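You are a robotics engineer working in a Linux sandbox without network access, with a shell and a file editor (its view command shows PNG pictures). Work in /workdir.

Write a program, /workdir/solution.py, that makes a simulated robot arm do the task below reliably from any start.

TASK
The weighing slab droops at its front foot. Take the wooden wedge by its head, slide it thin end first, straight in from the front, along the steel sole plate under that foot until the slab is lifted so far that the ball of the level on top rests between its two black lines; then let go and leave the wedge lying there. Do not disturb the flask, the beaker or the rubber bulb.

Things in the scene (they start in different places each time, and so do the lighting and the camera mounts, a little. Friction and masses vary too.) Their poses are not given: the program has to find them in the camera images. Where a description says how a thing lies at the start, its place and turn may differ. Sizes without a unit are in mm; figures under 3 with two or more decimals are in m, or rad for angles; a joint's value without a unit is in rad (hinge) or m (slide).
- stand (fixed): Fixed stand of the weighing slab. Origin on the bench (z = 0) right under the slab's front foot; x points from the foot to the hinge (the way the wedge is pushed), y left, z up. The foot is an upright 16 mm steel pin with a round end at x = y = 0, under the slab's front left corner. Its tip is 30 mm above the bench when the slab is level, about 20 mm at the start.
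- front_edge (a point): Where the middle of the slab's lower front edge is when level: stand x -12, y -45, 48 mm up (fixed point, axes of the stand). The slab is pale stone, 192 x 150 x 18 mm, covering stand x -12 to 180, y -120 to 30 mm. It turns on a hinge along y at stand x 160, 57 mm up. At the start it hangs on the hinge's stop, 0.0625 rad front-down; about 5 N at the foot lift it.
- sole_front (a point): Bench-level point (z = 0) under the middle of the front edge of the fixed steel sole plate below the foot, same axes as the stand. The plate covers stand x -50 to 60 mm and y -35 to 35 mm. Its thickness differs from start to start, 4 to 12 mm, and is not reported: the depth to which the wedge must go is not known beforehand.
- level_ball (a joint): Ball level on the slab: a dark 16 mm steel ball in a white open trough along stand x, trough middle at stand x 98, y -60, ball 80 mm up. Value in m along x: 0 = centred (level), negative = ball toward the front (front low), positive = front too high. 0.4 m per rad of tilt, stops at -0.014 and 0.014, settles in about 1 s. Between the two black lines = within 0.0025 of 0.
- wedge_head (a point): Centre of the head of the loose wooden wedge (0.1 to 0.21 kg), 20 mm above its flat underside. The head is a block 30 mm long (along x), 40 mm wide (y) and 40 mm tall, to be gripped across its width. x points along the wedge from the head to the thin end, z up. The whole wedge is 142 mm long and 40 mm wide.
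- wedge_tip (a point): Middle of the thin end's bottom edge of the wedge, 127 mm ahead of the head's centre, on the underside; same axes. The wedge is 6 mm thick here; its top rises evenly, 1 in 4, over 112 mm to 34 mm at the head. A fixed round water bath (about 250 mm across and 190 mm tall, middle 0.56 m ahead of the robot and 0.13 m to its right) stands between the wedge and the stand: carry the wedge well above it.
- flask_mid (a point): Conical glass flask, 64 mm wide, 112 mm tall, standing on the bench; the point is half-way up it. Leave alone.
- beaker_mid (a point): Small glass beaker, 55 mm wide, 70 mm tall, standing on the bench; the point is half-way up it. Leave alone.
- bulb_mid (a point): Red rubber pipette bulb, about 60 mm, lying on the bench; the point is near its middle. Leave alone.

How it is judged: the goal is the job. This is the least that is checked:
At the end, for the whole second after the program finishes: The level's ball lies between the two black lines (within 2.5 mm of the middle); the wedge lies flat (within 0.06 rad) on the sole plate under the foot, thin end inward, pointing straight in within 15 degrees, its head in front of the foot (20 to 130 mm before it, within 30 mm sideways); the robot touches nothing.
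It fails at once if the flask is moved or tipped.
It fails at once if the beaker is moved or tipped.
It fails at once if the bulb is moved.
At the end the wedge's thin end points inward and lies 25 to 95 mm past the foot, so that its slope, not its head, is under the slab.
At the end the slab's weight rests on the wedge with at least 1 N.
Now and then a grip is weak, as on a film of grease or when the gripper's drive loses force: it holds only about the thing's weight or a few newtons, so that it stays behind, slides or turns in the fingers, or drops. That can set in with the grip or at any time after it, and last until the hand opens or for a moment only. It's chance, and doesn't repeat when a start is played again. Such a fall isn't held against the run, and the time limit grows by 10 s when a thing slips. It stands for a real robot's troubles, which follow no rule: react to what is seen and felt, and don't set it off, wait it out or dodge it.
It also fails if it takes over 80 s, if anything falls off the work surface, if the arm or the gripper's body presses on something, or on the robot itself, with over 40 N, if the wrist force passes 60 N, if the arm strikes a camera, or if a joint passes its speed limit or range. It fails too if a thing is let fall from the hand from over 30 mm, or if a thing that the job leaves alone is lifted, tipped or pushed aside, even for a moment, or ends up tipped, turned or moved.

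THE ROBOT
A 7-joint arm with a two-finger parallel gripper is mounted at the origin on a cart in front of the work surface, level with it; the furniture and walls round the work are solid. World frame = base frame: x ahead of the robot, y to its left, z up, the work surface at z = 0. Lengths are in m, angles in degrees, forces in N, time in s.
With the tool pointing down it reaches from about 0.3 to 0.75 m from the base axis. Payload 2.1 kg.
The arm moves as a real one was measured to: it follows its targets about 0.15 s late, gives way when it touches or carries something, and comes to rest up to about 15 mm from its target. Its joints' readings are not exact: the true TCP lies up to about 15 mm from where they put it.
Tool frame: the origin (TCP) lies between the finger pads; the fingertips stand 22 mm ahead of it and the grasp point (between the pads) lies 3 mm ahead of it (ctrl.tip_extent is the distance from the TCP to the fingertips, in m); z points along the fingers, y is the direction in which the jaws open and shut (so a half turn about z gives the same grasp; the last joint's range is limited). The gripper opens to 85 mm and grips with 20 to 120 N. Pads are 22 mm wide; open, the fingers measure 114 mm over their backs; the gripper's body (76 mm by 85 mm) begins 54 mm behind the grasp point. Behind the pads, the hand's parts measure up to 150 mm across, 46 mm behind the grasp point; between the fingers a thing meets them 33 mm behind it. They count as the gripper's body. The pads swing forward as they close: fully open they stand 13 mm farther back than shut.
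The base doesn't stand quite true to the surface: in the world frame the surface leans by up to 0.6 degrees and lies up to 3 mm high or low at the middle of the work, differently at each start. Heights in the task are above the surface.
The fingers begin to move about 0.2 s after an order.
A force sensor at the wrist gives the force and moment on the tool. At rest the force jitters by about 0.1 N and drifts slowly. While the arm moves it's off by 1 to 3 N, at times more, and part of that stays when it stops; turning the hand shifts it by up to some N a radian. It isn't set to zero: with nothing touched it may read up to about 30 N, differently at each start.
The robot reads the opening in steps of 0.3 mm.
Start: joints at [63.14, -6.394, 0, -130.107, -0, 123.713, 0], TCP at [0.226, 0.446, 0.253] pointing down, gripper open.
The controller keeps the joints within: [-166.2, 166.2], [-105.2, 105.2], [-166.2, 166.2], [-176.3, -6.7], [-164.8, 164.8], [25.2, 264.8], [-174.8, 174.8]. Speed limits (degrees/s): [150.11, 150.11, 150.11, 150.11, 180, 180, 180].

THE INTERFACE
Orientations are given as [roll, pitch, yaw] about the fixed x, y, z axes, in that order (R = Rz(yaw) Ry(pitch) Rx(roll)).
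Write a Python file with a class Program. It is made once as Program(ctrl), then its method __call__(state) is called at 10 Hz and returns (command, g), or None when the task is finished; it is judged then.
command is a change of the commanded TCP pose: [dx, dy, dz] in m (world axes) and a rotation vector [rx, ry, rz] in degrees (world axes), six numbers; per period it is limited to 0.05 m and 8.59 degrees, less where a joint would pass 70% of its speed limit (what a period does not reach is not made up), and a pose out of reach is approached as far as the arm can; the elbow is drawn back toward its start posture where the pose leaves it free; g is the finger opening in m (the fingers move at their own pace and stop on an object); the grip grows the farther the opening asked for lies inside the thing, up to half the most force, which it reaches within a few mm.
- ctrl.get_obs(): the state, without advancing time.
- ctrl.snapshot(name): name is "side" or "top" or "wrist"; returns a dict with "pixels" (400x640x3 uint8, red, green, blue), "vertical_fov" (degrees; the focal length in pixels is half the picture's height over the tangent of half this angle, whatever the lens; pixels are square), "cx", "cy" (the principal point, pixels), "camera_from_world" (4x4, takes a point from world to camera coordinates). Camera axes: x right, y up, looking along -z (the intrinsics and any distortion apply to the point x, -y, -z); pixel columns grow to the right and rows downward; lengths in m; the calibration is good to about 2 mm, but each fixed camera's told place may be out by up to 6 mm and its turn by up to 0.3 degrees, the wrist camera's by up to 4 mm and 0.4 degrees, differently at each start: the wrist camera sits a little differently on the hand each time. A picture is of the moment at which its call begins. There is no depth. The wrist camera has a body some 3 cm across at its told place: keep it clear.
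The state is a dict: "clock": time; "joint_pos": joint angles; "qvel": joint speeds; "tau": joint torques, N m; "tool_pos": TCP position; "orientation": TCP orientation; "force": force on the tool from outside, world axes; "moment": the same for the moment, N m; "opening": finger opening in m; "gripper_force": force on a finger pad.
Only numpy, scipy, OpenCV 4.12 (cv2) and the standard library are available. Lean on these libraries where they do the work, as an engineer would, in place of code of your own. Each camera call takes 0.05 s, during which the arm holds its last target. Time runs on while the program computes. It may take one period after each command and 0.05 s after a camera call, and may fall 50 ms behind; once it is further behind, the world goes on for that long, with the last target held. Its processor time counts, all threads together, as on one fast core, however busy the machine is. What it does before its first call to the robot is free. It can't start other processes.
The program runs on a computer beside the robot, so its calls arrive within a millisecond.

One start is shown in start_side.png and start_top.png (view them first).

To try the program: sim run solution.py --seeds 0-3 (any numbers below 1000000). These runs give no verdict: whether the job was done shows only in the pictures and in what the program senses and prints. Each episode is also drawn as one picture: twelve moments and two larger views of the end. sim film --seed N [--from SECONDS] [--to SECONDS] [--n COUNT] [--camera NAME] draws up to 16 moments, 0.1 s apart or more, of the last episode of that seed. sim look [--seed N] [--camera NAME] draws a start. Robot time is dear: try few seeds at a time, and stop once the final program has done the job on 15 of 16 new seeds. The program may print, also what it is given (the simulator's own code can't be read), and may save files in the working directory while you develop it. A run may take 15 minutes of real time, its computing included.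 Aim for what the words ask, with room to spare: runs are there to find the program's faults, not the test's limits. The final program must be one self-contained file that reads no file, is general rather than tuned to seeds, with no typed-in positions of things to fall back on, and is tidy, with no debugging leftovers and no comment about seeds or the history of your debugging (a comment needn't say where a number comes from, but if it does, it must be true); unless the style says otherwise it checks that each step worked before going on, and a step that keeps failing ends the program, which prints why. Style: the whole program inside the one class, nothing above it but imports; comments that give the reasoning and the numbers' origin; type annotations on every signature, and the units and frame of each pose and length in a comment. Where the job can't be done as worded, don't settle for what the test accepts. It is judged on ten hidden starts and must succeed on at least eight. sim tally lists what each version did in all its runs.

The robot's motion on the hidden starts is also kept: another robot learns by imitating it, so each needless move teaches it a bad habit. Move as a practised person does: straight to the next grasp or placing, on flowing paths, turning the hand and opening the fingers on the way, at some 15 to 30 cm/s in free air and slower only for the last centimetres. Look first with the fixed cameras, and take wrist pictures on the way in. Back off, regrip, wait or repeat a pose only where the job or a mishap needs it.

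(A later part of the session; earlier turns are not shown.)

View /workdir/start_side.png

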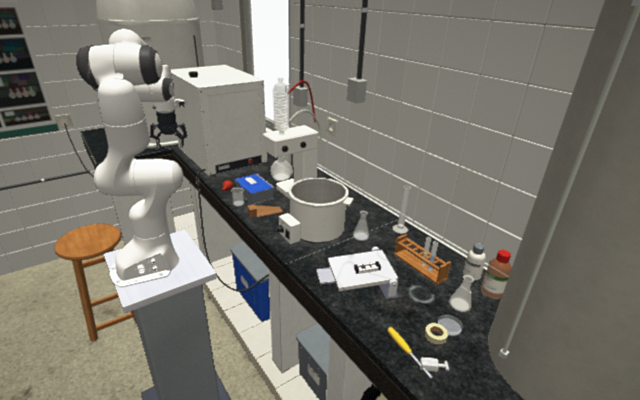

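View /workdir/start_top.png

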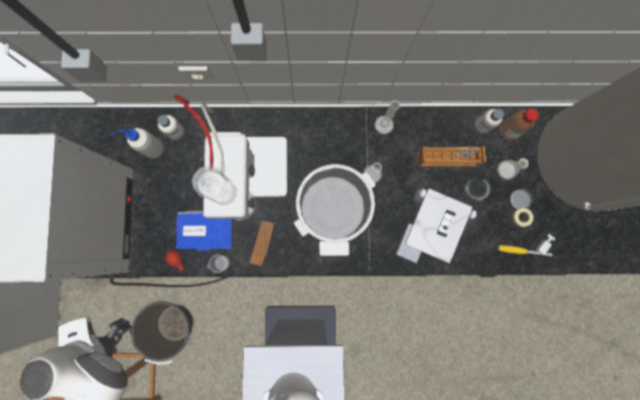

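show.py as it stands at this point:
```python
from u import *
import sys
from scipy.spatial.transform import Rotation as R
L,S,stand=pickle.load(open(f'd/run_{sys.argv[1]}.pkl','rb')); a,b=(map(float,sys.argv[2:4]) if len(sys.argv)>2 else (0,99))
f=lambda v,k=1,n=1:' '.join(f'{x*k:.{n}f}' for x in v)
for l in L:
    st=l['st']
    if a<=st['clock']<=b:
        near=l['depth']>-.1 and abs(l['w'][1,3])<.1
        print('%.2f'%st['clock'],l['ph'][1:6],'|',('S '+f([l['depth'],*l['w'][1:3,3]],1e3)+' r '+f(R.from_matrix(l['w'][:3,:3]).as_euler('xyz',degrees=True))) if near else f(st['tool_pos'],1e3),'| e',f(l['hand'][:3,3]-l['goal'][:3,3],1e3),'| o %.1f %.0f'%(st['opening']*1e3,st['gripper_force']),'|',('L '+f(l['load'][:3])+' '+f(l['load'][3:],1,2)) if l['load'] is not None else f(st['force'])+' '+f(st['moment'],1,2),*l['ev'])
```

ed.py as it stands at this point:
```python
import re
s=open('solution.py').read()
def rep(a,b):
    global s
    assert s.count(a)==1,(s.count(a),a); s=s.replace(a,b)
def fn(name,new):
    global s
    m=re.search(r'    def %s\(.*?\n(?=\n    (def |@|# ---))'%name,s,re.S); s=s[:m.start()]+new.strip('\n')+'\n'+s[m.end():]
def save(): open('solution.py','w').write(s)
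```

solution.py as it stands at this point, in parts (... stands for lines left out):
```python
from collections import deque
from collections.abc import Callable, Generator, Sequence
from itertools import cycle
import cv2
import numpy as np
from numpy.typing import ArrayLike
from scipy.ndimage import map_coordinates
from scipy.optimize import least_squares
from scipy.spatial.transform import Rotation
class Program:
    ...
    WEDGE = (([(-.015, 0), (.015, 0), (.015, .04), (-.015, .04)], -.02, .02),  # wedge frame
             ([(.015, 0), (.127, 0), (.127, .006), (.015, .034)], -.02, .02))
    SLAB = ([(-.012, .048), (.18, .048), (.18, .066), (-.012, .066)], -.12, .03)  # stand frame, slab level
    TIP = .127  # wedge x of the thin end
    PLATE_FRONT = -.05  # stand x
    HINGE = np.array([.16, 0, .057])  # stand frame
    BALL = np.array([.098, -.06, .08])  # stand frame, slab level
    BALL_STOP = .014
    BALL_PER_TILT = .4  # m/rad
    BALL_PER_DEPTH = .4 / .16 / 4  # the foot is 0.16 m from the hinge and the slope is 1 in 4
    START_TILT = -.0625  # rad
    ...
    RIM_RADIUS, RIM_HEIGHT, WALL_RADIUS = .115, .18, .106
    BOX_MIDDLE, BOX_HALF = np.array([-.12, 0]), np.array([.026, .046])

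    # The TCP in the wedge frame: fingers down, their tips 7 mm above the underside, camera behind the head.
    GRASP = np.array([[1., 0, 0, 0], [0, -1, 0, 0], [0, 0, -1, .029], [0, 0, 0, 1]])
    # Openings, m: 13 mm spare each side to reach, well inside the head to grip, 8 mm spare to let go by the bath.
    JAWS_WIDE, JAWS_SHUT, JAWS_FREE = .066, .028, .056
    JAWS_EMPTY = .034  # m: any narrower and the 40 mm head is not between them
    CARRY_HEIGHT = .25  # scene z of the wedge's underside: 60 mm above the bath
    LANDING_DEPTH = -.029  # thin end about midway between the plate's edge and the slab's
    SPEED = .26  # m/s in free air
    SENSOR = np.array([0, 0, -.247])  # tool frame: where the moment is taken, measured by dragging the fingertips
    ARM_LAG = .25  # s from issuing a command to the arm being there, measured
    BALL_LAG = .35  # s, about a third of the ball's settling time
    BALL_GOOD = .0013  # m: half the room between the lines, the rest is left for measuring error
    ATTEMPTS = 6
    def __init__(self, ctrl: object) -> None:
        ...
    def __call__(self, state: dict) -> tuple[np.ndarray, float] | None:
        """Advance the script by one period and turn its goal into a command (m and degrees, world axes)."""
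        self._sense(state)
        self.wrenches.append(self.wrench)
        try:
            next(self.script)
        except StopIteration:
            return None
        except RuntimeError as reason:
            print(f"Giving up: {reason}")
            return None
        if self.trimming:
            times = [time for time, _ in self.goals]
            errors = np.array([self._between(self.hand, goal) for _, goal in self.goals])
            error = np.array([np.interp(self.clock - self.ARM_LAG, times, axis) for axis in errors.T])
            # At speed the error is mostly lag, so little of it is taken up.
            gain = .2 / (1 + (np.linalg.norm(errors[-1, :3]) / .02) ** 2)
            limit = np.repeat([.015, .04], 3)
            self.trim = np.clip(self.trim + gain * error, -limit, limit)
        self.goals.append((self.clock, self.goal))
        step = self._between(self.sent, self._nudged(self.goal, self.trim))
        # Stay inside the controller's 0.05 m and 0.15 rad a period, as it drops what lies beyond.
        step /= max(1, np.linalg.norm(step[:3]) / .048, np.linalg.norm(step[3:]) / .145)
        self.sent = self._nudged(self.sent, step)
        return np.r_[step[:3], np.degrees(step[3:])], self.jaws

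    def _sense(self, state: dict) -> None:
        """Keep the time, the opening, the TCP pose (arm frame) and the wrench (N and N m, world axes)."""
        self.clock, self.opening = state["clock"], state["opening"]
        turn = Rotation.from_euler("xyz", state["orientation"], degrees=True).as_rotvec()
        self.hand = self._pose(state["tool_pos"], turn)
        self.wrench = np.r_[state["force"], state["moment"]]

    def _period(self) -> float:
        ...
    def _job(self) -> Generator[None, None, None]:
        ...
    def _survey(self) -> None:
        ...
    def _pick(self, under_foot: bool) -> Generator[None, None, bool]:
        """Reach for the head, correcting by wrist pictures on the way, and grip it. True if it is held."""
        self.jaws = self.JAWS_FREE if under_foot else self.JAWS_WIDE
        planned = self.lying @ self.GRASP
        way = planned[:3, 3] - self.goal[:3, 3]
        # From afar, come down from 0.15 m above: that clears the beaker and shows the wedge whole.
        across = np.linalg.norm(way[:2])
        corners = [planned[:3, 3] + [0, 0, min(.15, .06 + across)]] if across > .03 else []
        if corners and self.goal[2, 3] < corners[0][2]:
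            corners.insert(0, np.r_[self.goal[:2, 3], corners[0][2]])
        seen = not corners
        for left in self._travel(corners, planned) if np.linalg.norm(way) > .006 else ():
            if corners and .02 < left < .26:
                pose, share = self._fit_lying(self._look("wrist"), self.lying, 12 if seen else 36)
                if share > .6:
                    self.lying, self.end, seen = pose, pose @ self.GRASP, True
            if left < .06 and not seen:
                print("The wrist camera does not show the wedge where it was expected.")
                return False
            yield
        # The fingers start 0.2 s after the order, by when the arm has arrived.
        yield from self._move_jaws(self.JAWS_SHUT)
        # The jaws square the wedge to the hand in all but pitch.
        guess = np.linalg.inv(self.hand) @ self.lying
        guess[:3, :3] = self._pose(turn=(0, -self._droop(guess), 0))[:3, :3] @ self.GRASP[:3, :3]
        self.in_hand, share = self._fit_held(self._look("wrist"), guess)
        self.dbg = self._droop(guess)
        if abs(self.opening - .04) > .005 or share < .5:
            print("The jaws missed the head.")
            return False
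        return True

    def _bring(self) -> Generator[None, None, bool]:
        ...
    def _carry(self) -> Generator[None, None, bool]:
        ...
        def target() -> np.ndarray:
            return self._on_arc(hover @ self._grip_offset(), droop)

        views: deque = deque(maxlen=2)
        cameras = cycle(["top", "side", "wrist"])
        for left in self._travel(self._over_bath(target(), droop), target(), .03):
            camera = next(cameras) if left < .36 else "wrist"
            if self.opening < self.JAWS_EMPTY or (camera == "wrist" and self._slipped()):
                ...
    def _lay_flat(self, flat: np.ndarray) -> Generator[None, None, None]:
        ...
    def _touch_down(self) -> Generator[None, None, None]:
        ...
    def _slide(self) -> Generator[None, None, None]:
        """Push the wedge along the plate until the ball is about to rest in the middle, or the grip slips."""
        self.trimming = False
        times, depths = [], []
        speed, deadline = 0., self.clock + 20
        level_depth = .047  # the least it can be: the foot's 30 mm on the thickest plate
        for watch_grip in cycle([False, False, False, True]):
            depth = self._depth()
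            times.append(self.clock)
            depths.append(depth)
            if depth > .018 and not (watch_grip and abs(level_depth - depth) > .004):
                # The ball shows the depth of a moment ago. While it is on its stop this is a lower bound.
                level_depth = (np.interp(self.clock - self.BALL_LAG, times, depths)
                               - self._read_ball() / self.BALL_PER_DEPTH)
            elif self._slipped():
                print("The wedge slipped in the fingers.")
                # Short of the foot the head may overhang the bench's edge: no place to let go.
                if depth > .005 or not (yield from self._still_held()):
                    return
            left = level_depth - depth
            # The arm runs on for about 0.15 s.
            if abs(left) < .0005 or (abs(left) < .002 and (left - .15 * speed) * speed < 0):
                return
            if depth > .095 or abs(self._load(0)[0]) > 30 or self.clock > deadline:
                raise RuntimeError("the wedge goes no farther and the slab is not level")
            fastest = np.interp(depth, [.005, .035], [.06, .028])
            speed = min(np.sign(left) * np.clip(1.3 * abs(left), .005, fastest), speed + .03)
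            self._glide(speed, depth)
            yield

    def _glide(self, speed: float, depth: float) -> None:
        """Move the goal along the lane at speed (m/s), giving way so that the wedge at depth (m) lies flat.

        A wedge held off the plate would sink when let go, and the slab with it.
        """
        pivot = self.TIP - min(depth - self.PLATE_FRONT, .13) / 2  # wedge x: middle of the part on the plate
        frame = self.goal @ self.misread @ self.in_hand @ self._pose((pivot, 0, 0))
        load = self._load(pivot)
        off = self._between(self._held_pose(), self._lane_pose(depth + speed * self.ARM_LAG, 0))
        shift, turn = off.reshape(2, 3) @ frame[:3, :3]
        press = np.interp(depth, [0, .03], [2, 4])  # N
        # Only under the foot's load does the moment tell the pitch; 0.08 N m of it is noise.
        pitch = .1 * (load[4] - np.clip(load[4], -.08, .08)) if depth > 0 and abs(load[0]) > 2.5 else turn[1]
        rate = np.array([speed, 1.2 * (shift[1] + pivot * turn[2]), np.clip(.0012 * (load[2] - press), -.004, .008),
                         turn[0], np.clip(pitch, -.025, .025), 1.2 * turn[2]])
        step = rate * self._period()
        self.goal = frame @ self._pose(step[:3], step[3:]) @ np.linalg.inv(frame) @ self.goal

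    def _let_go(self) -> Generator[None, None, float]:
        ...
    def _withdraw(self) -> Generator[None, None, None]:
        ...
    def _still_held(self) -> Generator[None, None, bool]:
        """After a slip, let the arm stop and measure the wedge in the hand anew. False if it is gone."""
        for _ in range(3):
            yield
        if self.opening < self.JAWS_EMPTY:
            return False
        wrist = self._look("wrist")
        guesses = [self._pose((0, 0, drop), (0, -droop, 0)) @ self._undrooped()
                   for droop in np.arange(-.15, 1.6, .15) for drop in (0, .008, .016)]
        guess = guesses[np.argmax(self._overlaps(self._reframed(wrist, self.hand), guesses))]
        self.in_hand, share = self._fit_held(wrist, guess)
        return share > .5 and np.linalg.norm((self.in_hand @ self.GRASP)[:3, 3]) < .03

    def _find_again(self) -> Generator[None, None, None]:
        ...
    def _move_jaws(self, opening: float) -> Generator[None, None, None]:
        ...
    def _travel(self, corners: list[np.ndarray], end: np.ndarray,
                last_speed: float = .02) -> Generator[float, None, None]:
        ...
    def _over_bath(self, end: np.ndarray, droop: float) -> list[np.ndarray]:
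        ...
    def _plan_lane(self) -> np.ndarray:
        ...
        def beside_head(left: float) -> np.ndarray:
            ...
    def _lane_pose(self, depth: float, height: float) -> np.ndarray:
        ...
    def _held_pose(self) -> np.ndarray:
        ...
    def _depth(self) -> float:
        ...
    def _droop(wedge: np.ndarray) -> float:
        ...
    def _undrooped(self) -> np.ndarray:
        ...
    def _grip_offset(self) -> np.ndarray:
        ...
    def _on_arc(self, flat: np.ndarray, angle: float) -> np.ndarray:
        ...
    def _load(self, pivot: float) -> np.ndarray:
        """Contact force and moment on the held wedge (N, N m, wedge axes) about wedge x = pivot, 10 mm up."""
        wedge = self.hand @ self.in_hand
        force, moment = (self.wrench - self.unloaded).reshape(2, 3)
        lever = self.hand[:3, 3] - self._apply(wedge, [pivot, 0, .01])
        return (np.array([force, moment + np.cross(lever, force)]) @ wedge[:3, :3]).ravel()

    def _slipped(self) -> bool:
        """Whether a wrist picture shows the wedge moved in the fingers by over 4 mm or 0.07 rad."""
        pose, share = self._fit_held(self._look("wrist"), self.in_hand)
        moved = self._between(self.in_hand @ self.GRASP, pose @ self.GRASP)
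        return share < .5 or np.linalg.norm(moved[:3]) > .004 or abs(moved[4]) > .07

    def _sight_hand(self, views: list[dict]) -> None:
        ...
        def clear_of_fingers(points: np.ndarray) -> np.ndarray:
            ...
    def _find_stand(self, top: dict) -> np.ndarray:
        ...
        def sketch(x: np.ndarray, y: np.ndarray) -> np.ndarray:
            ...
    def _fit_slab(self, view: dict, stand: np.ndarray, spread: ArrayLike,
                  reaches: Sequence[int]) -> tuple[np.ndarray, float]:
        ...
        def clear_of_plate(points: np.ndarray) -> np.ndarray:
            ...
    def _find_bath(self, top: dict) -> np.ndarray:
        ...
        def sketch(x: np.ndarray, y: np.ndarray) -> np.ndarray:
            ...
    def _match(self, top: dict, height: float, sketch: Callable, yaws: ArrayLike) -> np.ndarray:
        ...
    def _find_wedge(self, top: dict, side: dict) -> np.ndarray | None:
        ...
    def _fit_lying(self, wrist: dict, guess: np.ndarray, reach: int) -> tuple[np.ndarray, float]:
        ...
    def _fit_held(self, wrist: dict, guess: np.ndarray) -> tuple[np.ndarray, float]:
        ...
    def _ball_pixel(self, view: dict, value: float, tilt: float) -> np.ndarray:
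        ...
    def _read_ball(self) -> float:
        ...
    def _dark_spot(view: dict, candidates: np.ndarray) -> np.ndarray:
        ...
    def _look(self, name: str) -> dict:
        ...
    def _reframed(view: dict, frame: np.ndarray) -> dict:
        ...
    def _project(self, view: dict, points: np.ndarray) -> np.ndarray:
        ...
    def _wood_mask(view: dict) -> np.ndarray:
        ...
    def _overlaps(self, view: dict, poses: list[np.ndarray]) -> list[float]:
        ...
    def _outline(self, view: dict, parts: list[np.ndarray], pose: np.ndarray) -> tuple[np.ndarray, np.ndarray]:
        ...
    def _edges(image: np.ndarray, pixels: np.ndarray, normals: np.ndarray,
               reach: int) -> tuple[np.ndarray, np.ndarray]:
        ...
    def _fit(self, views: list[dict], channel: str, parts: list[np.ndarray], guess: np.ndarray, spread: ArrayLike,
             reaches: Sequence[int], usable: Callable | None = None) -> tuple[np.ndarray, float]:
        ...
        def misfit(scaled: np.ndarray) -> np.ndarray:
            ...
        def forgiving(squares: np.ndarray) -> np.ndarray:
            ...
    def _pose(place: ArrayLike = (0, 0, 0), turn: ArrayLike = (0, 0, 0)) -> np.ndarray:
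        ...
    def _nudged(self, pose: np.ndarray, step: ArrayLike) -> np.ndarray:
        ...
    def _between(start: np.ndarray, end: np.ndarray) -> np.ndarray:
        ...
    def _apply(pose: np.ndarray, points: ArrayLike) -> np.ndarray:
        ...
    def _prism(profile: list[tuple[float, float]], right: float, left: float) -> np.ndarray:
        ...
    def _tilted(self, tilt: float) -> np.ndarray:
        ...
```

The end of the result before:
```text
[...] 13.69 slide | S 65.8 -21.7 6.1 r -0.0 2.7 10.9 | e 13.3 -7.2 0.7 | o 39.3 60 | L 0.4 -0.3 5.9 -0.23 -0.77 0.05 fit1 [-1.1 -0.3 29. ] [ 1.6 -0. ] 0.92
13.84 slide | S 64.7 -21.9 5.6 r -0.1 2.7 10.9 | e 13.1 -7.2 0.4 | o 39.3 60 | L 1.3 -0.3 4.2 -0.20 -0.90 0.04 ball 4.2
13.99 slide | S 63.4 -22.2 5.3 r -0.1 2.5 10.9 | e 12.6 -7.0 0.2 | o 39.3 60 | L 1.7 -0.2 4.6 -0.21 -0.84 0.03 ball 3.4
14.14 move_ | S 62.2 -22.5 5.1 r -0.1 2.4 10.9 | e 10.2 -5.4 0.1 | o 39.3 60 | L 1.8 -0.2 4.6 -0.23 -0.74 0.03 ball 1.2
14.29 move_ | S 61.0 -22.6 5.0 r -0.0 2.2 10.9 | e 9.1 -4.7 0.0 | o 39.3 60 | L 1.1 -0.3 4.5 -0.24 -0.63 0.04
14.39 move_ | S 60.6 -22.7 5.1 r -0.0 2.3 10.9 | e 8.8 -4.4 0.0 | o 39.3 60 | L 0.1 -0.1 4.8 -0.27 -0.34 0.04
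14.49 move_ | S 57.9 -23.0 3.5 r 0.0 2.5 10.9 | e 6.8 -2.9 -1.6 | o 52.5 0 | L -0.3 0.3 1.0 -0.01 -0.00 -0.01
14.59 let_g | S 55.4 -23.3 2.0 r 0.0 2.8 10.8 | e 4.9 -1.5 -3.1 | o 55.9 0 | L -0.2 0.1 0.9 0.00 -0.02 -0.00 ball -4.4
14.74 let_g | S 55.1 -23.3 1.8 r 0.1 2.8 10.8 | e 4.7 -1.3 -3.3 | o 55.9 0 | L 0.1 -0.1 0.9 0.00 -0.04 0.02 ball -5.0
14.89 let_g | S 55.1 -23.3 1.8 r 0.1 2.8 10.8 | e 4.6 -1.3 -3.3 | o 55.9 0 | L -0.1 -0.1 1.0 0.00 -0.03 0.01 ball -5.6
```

```bash
cd /workdir; python show.py 360054 20.3 22.5; python - <<'E'
from ed import *
rep('lever = self.hand[:3, 3] -','lever = self._apply(self.hand, self.SENSOR) -')
rep('''        rate = np.array([speed, 1.2''','''        # Joint friction tips the hand up by about 0.025 rad as the slide starts: lead against it.
        pitch = np.clip(pitch, -.025, .025) + .7 * speed * (depth < -.015)
        rate = np.array([speed, 1.2''')
rep('turn[0], np.clip(pitch, -.025, .025), 1.2','turn[0], pitch, 1.2')
save()
E
cat solution.py harness.txt > dev.py; sim run dev.py --seeds 0 | tee o.txt;  python show.py $(awk '/log /{print $2}' o.txt) 7.5 14
```

```text
20.37 pick | S 62.4 -2.3 7.3 r -0.1 -0.7 -0.2 | e 3.9 -5.9 -5.6 | o 55.9 0 | L -0.0 -0.0 1.5 -0.01 0.05 0.01 ball -1.4 fit1 [ 505.9 -326.5   11. ] [ -0.6 -44.8] 0.97
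20.57 move_ | S 62.4 -2.3 7.3 r -0.1 -0.7 -0.2 | e 4.0 -5.9 -5.6 | o 55.9 0 | L 0.1 -0.2 1.3 -0.04 0.02 0.01
20.67 move_ | S 62.7 -0.8 7.2 r 0.0 -0.8 -0.6 | e 5.0 -5.0 -5.7 | o 55.9 0 | L 0.6 -0.1 1.0 -0.03 -0.03 0.02
20.77 move_ | S 62.2 1.6 6.5 r 0.2 -1.2 -1.0 | e 6.1 -3.0 -6.2 | o 55.9 0 | L -0.2 -0.2 1.1 -0.00 0.02 0.01
20.87 move_ | S 61.3 2.1 6.6 r 0.2 -1.4 -1.3 | e 5.7 -1.9 -6.1 | o 42.7 1 | L -0.6 -2.2 2.7 -0.53 0.41 0.15
20.97 move_ | S 59.2 1.9 7.5 r 0.3 -1.4 -1.4 | e 4.0 -0.6 -5.3 | o 40.0 60 | L 1.0 0.1 -3.0 -0.04 -0.29 0.02
21.07 move_ | S 58.5 1.7 7.2 r 0.3 -1.7 -1.4 | e 3.3 -0.1 -5.5 | o 39.3 68 | L 0.3 2.3 -0.7 0.79 -0.03 0.04
21.17 move_ | S 58.0 1.7 7.3 r 0.4 -1.9 -1.4 | e 2.8 0.3 -5.4 | o 40.0 11 | L 0.2 0.3 0.2 -0.08 0.00 0.02
21.27 slide | S 53.7 1.5 7.2 r 0.5 -0.9 -1.4 | e 2.3 1.0 -2.1 | o 40.0 4 | L -0.3 -0.1 0.7 -0.17 0.03 0.02 fit1 [-5.4 -1.6 24.4] [ 0.7 -0. ] 0.93 ball -2.4
21.47 slide | S 53.1 1.4 10.1 r 0.5 -1.1 -1.4 | e 0.9 2.5 1.2 | o 40.0 4 | L 0.2 0.2 1.0 -0.03 0.04 -0.00 ball -3.6
21.62 slide | S 53.0 1.4 10.5 r 0.5 -1.1 -1.4 | e -0.1 3.7 1.9 | o 40.0 4 | L 0.1 0.6 0.8 -0.00 0.04 -0.04 ball -3.6
21.77 move_ | S 53.0 1.4 10.5 r 0.5 -1.1 -1.4 | e -0.2 3.8 1.9 | o 40.0 4 | L 0.1 0.7 0.9 -0.02 0.05 -0.05 fit1 [-4.7 -1.6 29.1] [ 0.4 -0. ] 0.93
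21.92 move_ | S 53.0 1.4 10.5 r 0.5 -1.1 -1.4 | e -0.2 3.8 1.9 | o 40.0 4 | L -0.0 0.6 1.1 0.02 0.11 -0.03
22.02 move_ | S 53.0 1.4 10.5 r 0.5 -1.1 -1.4 | e -0.2 3.8 1.9 | o 40.0 4 | L -0.0 0.8 0.9 0.04 0.11 -0.05
22.12 let_g | S 53.0 1.4 10.5 r 0.5 -1.1 -1.4 | e -0.2 3.8 1.9 | o 53.2 0 | L 0.2 0.1 1.1 -0.02 0.08 -0.01 ball -3.6
22.27 let_g | S 53.0 1.4 10.5 r 0.5 -1.1 -1.4 | e -0.2 3.8 1.9 | o 55.9 0 | L 0.1 0.0 1.3 -0.04 0.07 0.01 ball -4.2
22.42 let_g | S 53.0 1.4 10.5 r 0.5 -1.1 -1.4 | e -0.2 3.7 1.9 | o 55.9 0 | L 0.1 -0.1 1.2 -0.03 0.07 0.00 ball -4.6
seed 0: ran (16.92 s, 0.32 s of it while the program computed)
  peaks (forces smoothed over 0.04 s; joint_speed as a share of its limit): {'wrist_N': 9.07, 'joint_speed': 0.6}
  printed:
    release t=11.6 depth 59 head [-68.   0.   7.] [ 0.1 -0.7  0.2] droop 0.5 -0.1 lane [0. 0. 0.]
    Done: the ball rests +0.6 mm from the middle.
    end t=13.8
    TRUTH ball 0.1 (line gap 22.8)
    log 360054
seed 0 drawn, picture: /workdir/pics/film_9_0.png
1 run
7.54 touch | S -28.7 -0.8 11.7 r 0.1 0.2 -0.4 | e 0.9 -0.8 4.9 | o 39.3 63 | L -0.1 0.6 0.1 -0.17 0.02 -0.07
7.64 touch | S -29.1 -0.4 9.5 r 0.2 0.2 -0.3 | e 0.9 -0.3 4.7 | o 39.3 63 | L -0.1 -0.2 0.7 -0.02 0.05 0.01
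7.74 slide | S -28.2 0.2 8.5 r 0.3 -0.1 -0.3 | e -0.5 1.7 1.4 | o 39.3 63 | L -0.4 -0.1 2.4 -0.08 0.04 -0.01 fit1 [-0.8 -1.3 30. ] [ 0.2 -0. ] 0.85
7.89 slide | S -27.7 0.7 7.9 r 0.5 -0.3 -0.4 | e -6.5 8.3 -0.2 | o 39.3 63 | L -0.8 -0.0 3.5 -0.12 0.08 -0.02 fit1 [-0.8 -1.3 30.1] [ 0.2 -0. ] 0.85
8.04 slide | S -27.2 0.9 7.9 r 0.6 -0.4 -0.4 | e -12.6 14.5 -1.0 | o 39.3 63 | L -1.2 -0.0 2.6 -0.06 -0.05 0.00 fit1 [-0.8 -1.3 30.1] [ 0.1 -0. ] 0.85
8.19 slide | S -20.5 1.0 9.8 r 0.8 -0.8 -0.4 | e -14.6 16.7 0.4 | o 39.3 63 | L -0.6 0.2 0.4 -0.09 -0.04 -0.02 fit1 [-1.  -1.3 30. ] [-0.2 -0. ] 0.85
8.34 slide | S -8.4 1.1 10.5 r 1.0 -1.4 -0.5 | e -12.7 14.8 1.3 | o 39.3 63 | L 0.4 -0.7 1.1 0.13 0.23 0.08 fit1 [-1.  -1.3 30. ] [-0.5 -0. ] 0.85
8.49 slide | S 1.5 1.4 10.0 r 0.9 -1.2 -0.5 | e -11.7 14.4 1.0 | o 39.3 63 | L 0.0 -0.1 0.4 -0.02 0.09 0.01 fit1 [-1.  -1.2 30. ] [-0.3 -0. ] 0.85
8.64 slide | S 11.0 1.5 9.8 r 0.8 -0.9 -0.4 | e -9.7 12.9 1.3 | o 39.3 63 | L 0.7 -0.8 -0.3 0.17 0.27 0.08 fit1 [-1.  -1.3 30. ] [-0.2 -0. ] 0.85
8.79 slide | S 18.4 1.2 8.8 r 0.6 -0.5 -0.2 | e -8.2 11.4 0.9 | o 39.3 63 | L -1.1 0.4 0.3 -0.15 0.25 -0.02 fit1 [-1.  -1.3 30. ] [-0.2 -0. ] 0.85
8.94 slide | S 21.5 1.3 9.3 r 0.5 0.1 -0.0 | e -6.9 10.6 1.5 | o 39.3 63 | L -5.5 -0.7 2.8 -0.02 -0.08 0.03 ball -15.0
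9.09 slide | S 24.5 1.3 10.0 r 0.4 0.5 0.1 | e -6.4 10.4 2.2 | o 39.3 63 | L -6.0 -0.5 3.6 -0.01 -0.11 0.05 ball -14.4
9.24 slide | S 28.3 1.4 9.6 r 0.4 0.4 0.3 | e -5.6 10.1 2.1 | o 39.3 63 | L -6.0 0.1 3.8 -0.16 -0.19 -0.01 ball -14.6
9.39 slide | S 31.1 1.3 9.5 r 0.4 0.4 0.4 | e -5.2 9.9 2.3 | o 39.3 63 | L -6.0 0.0 3.7 -0.10 -0.23 0.01 fit1 [-0.8 -1.3 30.1] [ 0.3 -0. ] 0.85
9.54 slide | S 34.0 1.2 9.3 r 0.3 0.3 0.5 | e -5.2 10.0 2.5 | o 39.3 63 | L -5.6 0.4 3.2 -0.16 -0.21 -0.01 ball -14.0
9.69 slide | S 36.8 1.0 8.9 r 0.3 0.1 0.6 | e -5.3 10.1 2.4 | o 39.3 63 | L -5.5 0.4 3.7 -0.16 -0.16 -0.00 ball -13.8
9.84 slide | S 39.7 0.8 8.6 r 0.3 0.0 0.7 | e -5.3 10.0 2.3 | o 39.3 63 | L -5.7 0.5 4.0 -0.16 -0.21 -0.02 ball -13.2
9.99 slide | S 42.7 0.7 8.4 r 0.3 -0.1 0.8 | e -4.7 9.4 2.5 | o 39.3 63 | L -6.2 0.4 3.4 -0.15 -0.41 -0.01 fit1 [-0.8 -1.3 30.1] [ 0.4 -0. ] 0.85
10.14 slide | S 45.7 0.5 8.1 r 0.3 -0.2 0.9 | e -4.1 8.7 2.6 | o 39.3 63 | L -5.8 0.8 3.5 -0.26 -0.32 -0.05 ball -11.4
10.29 slide | S 48.1 0.4 7.8 r 0.2 -0.3 0.9 | e -3.7 8.2 2.5 | o 39.3 63 | L -5.3 0.2 4.0 -0.11 -0.19 -0.00 ball -9.8
10.44 slide | S 49.9 0.2 7.6 r 0.2 -0.4 1.0 | e -3.5 7.9 2.5 | o 39.3 63 | L -6.0 0.7 4.3 -0.24 -0.31 -0.02 ball -8.4
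10.59 slide | S 51.7 0.2 7.6 r 0.2 -0.5 1.0 | e -3.2 7.5 2.4 | o 39.3 63 | L -5.6 0.6 4.8 -0.22 -0.11 -0.02 fit1 [-0.8 -1.3 30. ] [ 0.4 -0. ] 0.85
10.74 slide | S 53.1 0.2 7.5 r 0.2 -0.6 0.9 | e -3.0 7.5 2.2 | o 39.3 63 | L -5.2 0.4 4.8 -0.17 0.03 0.01 ball -6.2
10.89 slide | S 54.4 0.3 7.5 r 0.2 -0.7 0.8 | e -2.8 7.4 2.1 | o 39.3 63 | L -5.3 0.5 4.7 -0.17 0.06 0.01 ball -5.4
11.04 slide | S 55.7 0.4 7.5 r 0.1 -0.7 0.6 | e -2.4 7.2 2.0 | o 39.3 63 | L -5.2 0.5 4.4 -0.18 0.10 0.01 ball -4.8
11.19 slide | S 56.9 0.4 7.5 r 0.1 -0.7 0.5 | e -2.2 7.1 2.0 | o 39.3 63 | L -5.7 0.4 4.2 -0.13 -0.02 0.01 ball -4.4
11.34 slide | S 57.8 0.4 7.5 r 0.1 -0.7 0.4 | e -2.0 6.9 2.0 | o 39.3 63 | L -5.5 0.4 4.0 -0.14 -0.04 0.01 ball -3.8
11.49 slide | S 58.8 0.4 7.5 r 0.1 -0.7 0.3 | e -1.8 6.8 2.0 | o 39.3 63 | L -5.5 0.5 3.9 -0.15 -0.03 -0.00 ball -2.6
11.64 move_ | S 59.5 0.4 7.5 r 0.1 -0.7 0.2 | e 1.9 3.1 2.0 | o 39.3 63 | L -5.5 0.4 4.6 -0.12 0.03 0.02 ball -1.2
11.79 move_ | S 60.2 0.3 7.4 r 0.1 -0.7 0.1 | e 2.4 2.6 2.0 | o 39.3 63 | L -4.9 0.6 4.5 -0.17 0.11 -0.00
11.89 move_ | S 60.2 0.3 7.4 r 0.0 -0.7 0.1 | e 2.4 2.6 2.0 | o 39.3 63 | L -1.6 0.8 3.0 -0.16 0.05 -0.00
11.99 move_ | S 60.2 -0.6 6.7 r -0.0 -0.7 0.0 | e 1.8 1.9 1.3 | o 52.5 0 | L 0.2 0.1 1.4 -0.04 0.14 -0.01
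12.09 let_g | S 60.6 -1.4 6.2 r -0.0 -0.7 0.0 | e 1.5 1.1 0.8 | o 55.9 0 | L 0.4 0.1 1.4 -0.05 0.17 -0.01 ball 1.6
12.24 let_g | S 60.9 -1.3 6.1 r -0.0 -0.7 -0.0 | e 1.7 1.0 0.6 | o 55.9 0 | L 0.1 0.1 1.3 -0.02 0.12 0.01 ball 1.4
12.39 let_g | S 60.9 -1.0 6.1 r -0.0 -0.7 -0.0 | e 2.0 1.2 0.7 | o 55.9 0 | L 0.0 0.1 1.5 -0.02 0.11 0.00 ball 1.2
12.54 let_g | S 60.9 -1.0 6.1 r -0.0 -0.7 -0.0 | e 2.0 1.2 0.7 | o 55.9 0 | L 0.1 0.0 1.4 -0.02 0.11 0.00 ball 0.6
12.69 let_g | S 60.9 -1.1 6.1 r -0.0 -0.7 -0.0 | e 1.9 1.1 0.6 | o 55.9 0 | L 0.1 -0.0 1.5 -0.01 0.12 0.01 ball 0.6
12.84 withd | S 60.9 -1.1 6.0 r -0.0 -0.7 -0.0 | e 2.0 1.1 -12.9 | o 55.9 0 | L 0.1 0.1 1.6 -0.04 0.14 0.00 ball 0.6
12.99 withd | S 61.0 -1.0 6.1 r -0.0 -0.7 -0.0 | e 2.2 1.5 -39.8 | o 55.9 0 | L -0.1 -0.2 1.2 0.03 0.09 0.01
13.09 withd | S 64.4 -0.4 8.7 r -0.0 -1.0 0.0 | e 6.1 2.4 -52.4 | o 55.9 0 | L -0.3 0.2 -0.3 -0.08 -0.07 -0.01
13.19 withd | S 70.8 0.9 21.1 r 0.1 -1.6 0.0 | e 13.7 4.4 -50.9 | o 55.9 0 | L 0.1 0.4 -0.2 -0.11 -0.01 -0.03
13.29 withd | S 75.1 1.0 43.8 r 0.2 -1.8 0.0 | e 19.6 7.9 -34.5 | o 55.9 0 | L 1.0 0.9 0.6 -0.19 0.28 -0.04
13.39 withd | S 75.7 -3.0 65.3 r 0.3 -1.8 -0.2 | e 19.3 9.2 -17.0 | o 55.9 0 | L 0.9 0.8 2.6 -0.19 0.43 -0.05
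13.49 withd | S 75.8 -10.3 78.3 r 0.2 -1.7 -0.7 | e 15.3 6.4 -6.3 | o 55.9 0 | L -0.5 -0.3 2.6 0.05 0.05 0.03
13.59 withd | S 76.3 -17.8 82.2 r 0.1 -1.6 -1.3 | e 10.7 1.5 -3.1 | o 55.9 0 | L 0.6 -0.4 1.6 0.03 0.25 0.01
13.69 withd | S 76.5 -22.4 82.0 r 0.0 -1.5 -1.6 | e 7.6 -2.0 -3.3 | o 55.9 0 | L 0.3 -0.2 1.8 -0.01 0.18 0.01
13.79 job | S 76.7 -23.6 82.0 r 0.0 -1.4 -1.7 | e 6.9 0.1 -8.5 | o 55.9 0 | L 0.3 -0.3 1.4 0.05 0.19 0.03 ball 0.6
13.94 job | S 76.5 -22.6 82.0 r 0.0 -1.4 -1.6 | e 7.5 12.1 -28.0 | o 55.9 0 | L -0.2 -0.1 1.4 0.03 0.07 0.02
```

```bash
cd /workdir; python - <<'E'
from ed import *
rep('''        step = self._between(self.sent, self._nudged(self.goal, self.trim))
''','''        # Rising, the arm bulges away from its base by about a seventh of the height it lags.
        bulge = max(self.goal[2, 3] - self.hand[2, 3], 0) / 7 * self.hand[:2, 3] / np.linalg.norm(self.hand[:2, 3])
        step = self._between(self.sent, self._nudged(self.goal, self.trim - np.r_[bulge, 0, 0, 0, 0]))
''')
rep('''"""Keep the time, the opening, the TCP pose (arm frame) and the wrench (N and N m, world axes)."""
        self.clock, self.opening = state["clock"], state["opening"]''','''"""Keep time, opening (m), grip (N), TCP pose (arm frame) and wrench (N and N m, world axes)."""
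        self.clock, self.opening, self.grip = state["clock"], state["opening"], state["gripper_force"]''')
rep('''    CARRY_HEIGHT =''','''    WEAK_GRIP = 20.  # N: the gripper's least rated force; a sound grip on the head reads 60
    CARRY_HEIGHT =''')
rep('''        if abs(self.opening - .04) > .005 or share < .5:
            print("The jaws missed the head.")''','''        self.known_grip = self.grip
        if abs(self.opening - .04) > .005 or share < .5 or self.grip < self.WEAK_GRIP:
            print("The jaws have no firm hold of the head.")''')
rep('if self.opening < self.JAWS_EMPTY or (camera == "wrist" and self._slipped()):','if self._feels_slip() or (camera == "wrist" and self._sees_slip()):')
rep('''    def _slipped(self)''','''    def _feels_slip(self) -> bool:
        """Whether the jaws have closed on nothing or lost half their force."""
        return self.opening < self.JAWS_EMPTY or self.grip < self.known_grip / 2

    def _sees_slip(self)''')
rep('''        self.in_hand, share = self._fit_held(wrist, guess)
''','''        self.in_hand, share = self._fit_held(wrist, guess)
        self.known_grip = self.grip
''')
rep('''            if depth > .018 and not''','''            slipped = self._feels_slip() or (depth > .005 and self.grip < self.WEAK_GRIP)
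            if depth > .018 and not''')
rep('''            elif self._slipped():
''','''            else:
                slipped |= self._sees_slip()
            if slipped:
''')
save()
E
cat solution.py harness.txt > dev.py; for s in 6 15 23 34 1; do sim run dev.py --seeds $s; done
```

```text
seed 6: ran (42.49 s, 1.14 s of it while the program computed)
  peaks (forces smoothed over 0.04 s; joint_speed as a share of its limit): {'wrist_N': 8.98, 'joint_speed': 0.34}
  printed:
    release t=12.0 depth 58 head [-69.  -0.  10.] [ 0.   0.1 -0. ] droop 0.4 -0.0 lane [0. 0. 0.]
    The ball rests +2.2 mm from the middle: gripping again.
    release t=16.8 depth 54 head [-73.  -0.   9.] [ 0. -0. -0.] droop -0.2 -0.8 lane [0. 0. 0.]
    The ball rests -4.8 mm from the middle: gripping again.
    release t=24.8 depth 54 head [-73.  -1.   8.] [ 0.   0.3 -0. ] droop -1.8 -1.6 lane [0. 0. 0.]
    The ball rests -5.2 mm from the middle: gripping again.
    release t=31.6 depth 55 head [-72.  -1.   8.] [ 0.   0.4 -0.2] droop -2.1 -2.3 lane [0. 0. 0.]
    The ball rests -4.2 mm from the middle: gripping again.
    release t=35.1 depth 60 head [-67.   0.   8.] [-0.1 -0.4  0. ] droop -0.3 -0.6 lane [0. 0. 0.]
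    The ball rests +2.5 mm from the middle: gripping again.
    release t=39.6 depth 55 head [-72.  -1.   8.] [-0.1 -0.1 -0.1] droop -0.2 -0.2 lane [0. 0. 0.]
    The ball rests -4.6 mm from the middle: gripping again.
    Giving up: the slab is not level after 6 grips
    log 422378
seed 6 drawn, picture: /workdir/pics/film_10_6.png
1 run
seed 15: ran (25.62 s, 0.42 s of it while the program computed)
  peaks (forces smoothed over 0.04 s; joint_speed as a share of its limit): {'wrist_N': 6.85, 'joint_speed': 0.42}
  printed:
    release t=11.4 depth 58 head [-66. -23.  10.] [ 0.2  0.2 11.6] droop 0.4 -0.4 lane [-10.  11.  11.]
    The ball rests +1.3 mm from the middle: gripping again.
    release t=15.6 depth 56 head [-68. -23.  10.] [ 0.  -0.1 11. ] droop -0.5 -1.0 lane [-10.  11.  11.]
    The ball rests -3.4 mm from the middle: gripping again.
    release t=20.8 depth 58 head [-67. -24.  11.] [-0.1 -0.6 10.9] droop -1.8 -2.7 lane [-10.  11.  11.]
    Done: the ball rests -0.2 mm from the middle.
    end t=22.5
    TRUTH ball -0.4 (line gap 23.0)
    log 271035
seed 15 drawn, picture: /workdir/pics/film_11_15.png
1 run
seed 23: ran (16.2 s, 0.3 s of it while the program computed)
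  peaks (forces smoothed over 0.04 s; joint_speed as a share of its limit): {'wrist_N': 9.59, 'joint_speed': 0.6}
  printed:
    release t=11.4 depth 55 head [-70. -24.   7.] [-0.1 -0.1 10.9] droop 0.5 -0.3 lane [-10.   0.  11.]
    Done: the ball rests +0.2 mm from the middle.
    end t=13.1
    TRUTH ball -0.6 (line gap 22.9)
    log 311349
seed 23 drawn, picture: /workdir/pics/film_12_23.png
1 run
seed 34: ran (27.57 s, 0.88 s of it while the program computed)
  peaks (forces smoothed over 0.04 s; joint_speed as a share of its limit): {'wrist_N': 7.63, 'joint_speed': 0.47}
  printed:
    release t=11.5 depth 52 head [-75.  -0.  12.] [ 0.   0.7 -0. ] droop 0.5 0.6 lane [0. 0. 0.]
    The ball rests +1.3 mm from the middle: gripping again.
    release t=15.3 depth 51 head [-76.  -1.  12.] [0.  0.2 0. ] droop 0.4 -0.3 lane [0. 0. 0.]
    The ball rests -4.5 mm from the middle: gripping again.
    release t=19.2 depth 53 head [-74.   1.  12.] [ 0. -0.  0.] droop -0.8 -0.9 lane [0. 0. 0.]
    The ball rests +2.2 mm from the middle: gripping again.
    The wedge slipped in the fingers.
    release t=22.3 depth 53 head [-74.  -0.  11.] [0.  0.  0.1] droop -0.7 -0.7 lane [0. 0. 0.]
    Done: the ball rests +1.0 mm from the middle.
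    end t=24.3
    TRUTH ball -0.0 (line gap 23.1)
    log 397661
seed 34 drawn, picture: /workdir/pics/film_13_34.png
1 run
seed 1: ran (27.22 s, 0.62 s of it while the program computed)
  peaks (forces smoothed over 0.04 s; joint_speed as a share of its limit): {'wrist_N': 7.32, 'joint_speed': 0.54}
  printed:
    release t=10.8 depth 52 head [-75. -10.  12.] [ 0.   0.7 -0. ] droop 0.5 0.7 lane [-10.   0.   0.]
    The ball rests -2.2 mm from the middle: gripping again.
    release t=13.1 depth 51 head [-76. -10.  12.] [-0.   0.1 -0.3] droop 0.6 -0.2 lane [-10.   0.   0.]
    The ball rests -2.5 mm from the middle: gripping again.
    release t=17.0 depth 51 head [-76. -10.  12.] [-0.   0.1  0. ] droop -0.8 -0.8 lane [-10.   0.   0.]
    The ball rests -2.4 mm from the middle: gripping again.
    release t=21.9 depth 52 head [-75.  -9.  12.] [-0.  0.  0.] droop -0.7 -0.7 lane [-10.   0.   0.]
    Done: the ball rests +0.2 mm from the middle.
    end t=23.9
    TRUTH ball 0.0 (line gap 22.9)
    log 293575
seed 1 drawn, picture: /workdir/pics/film_14_1.png
1 run
```

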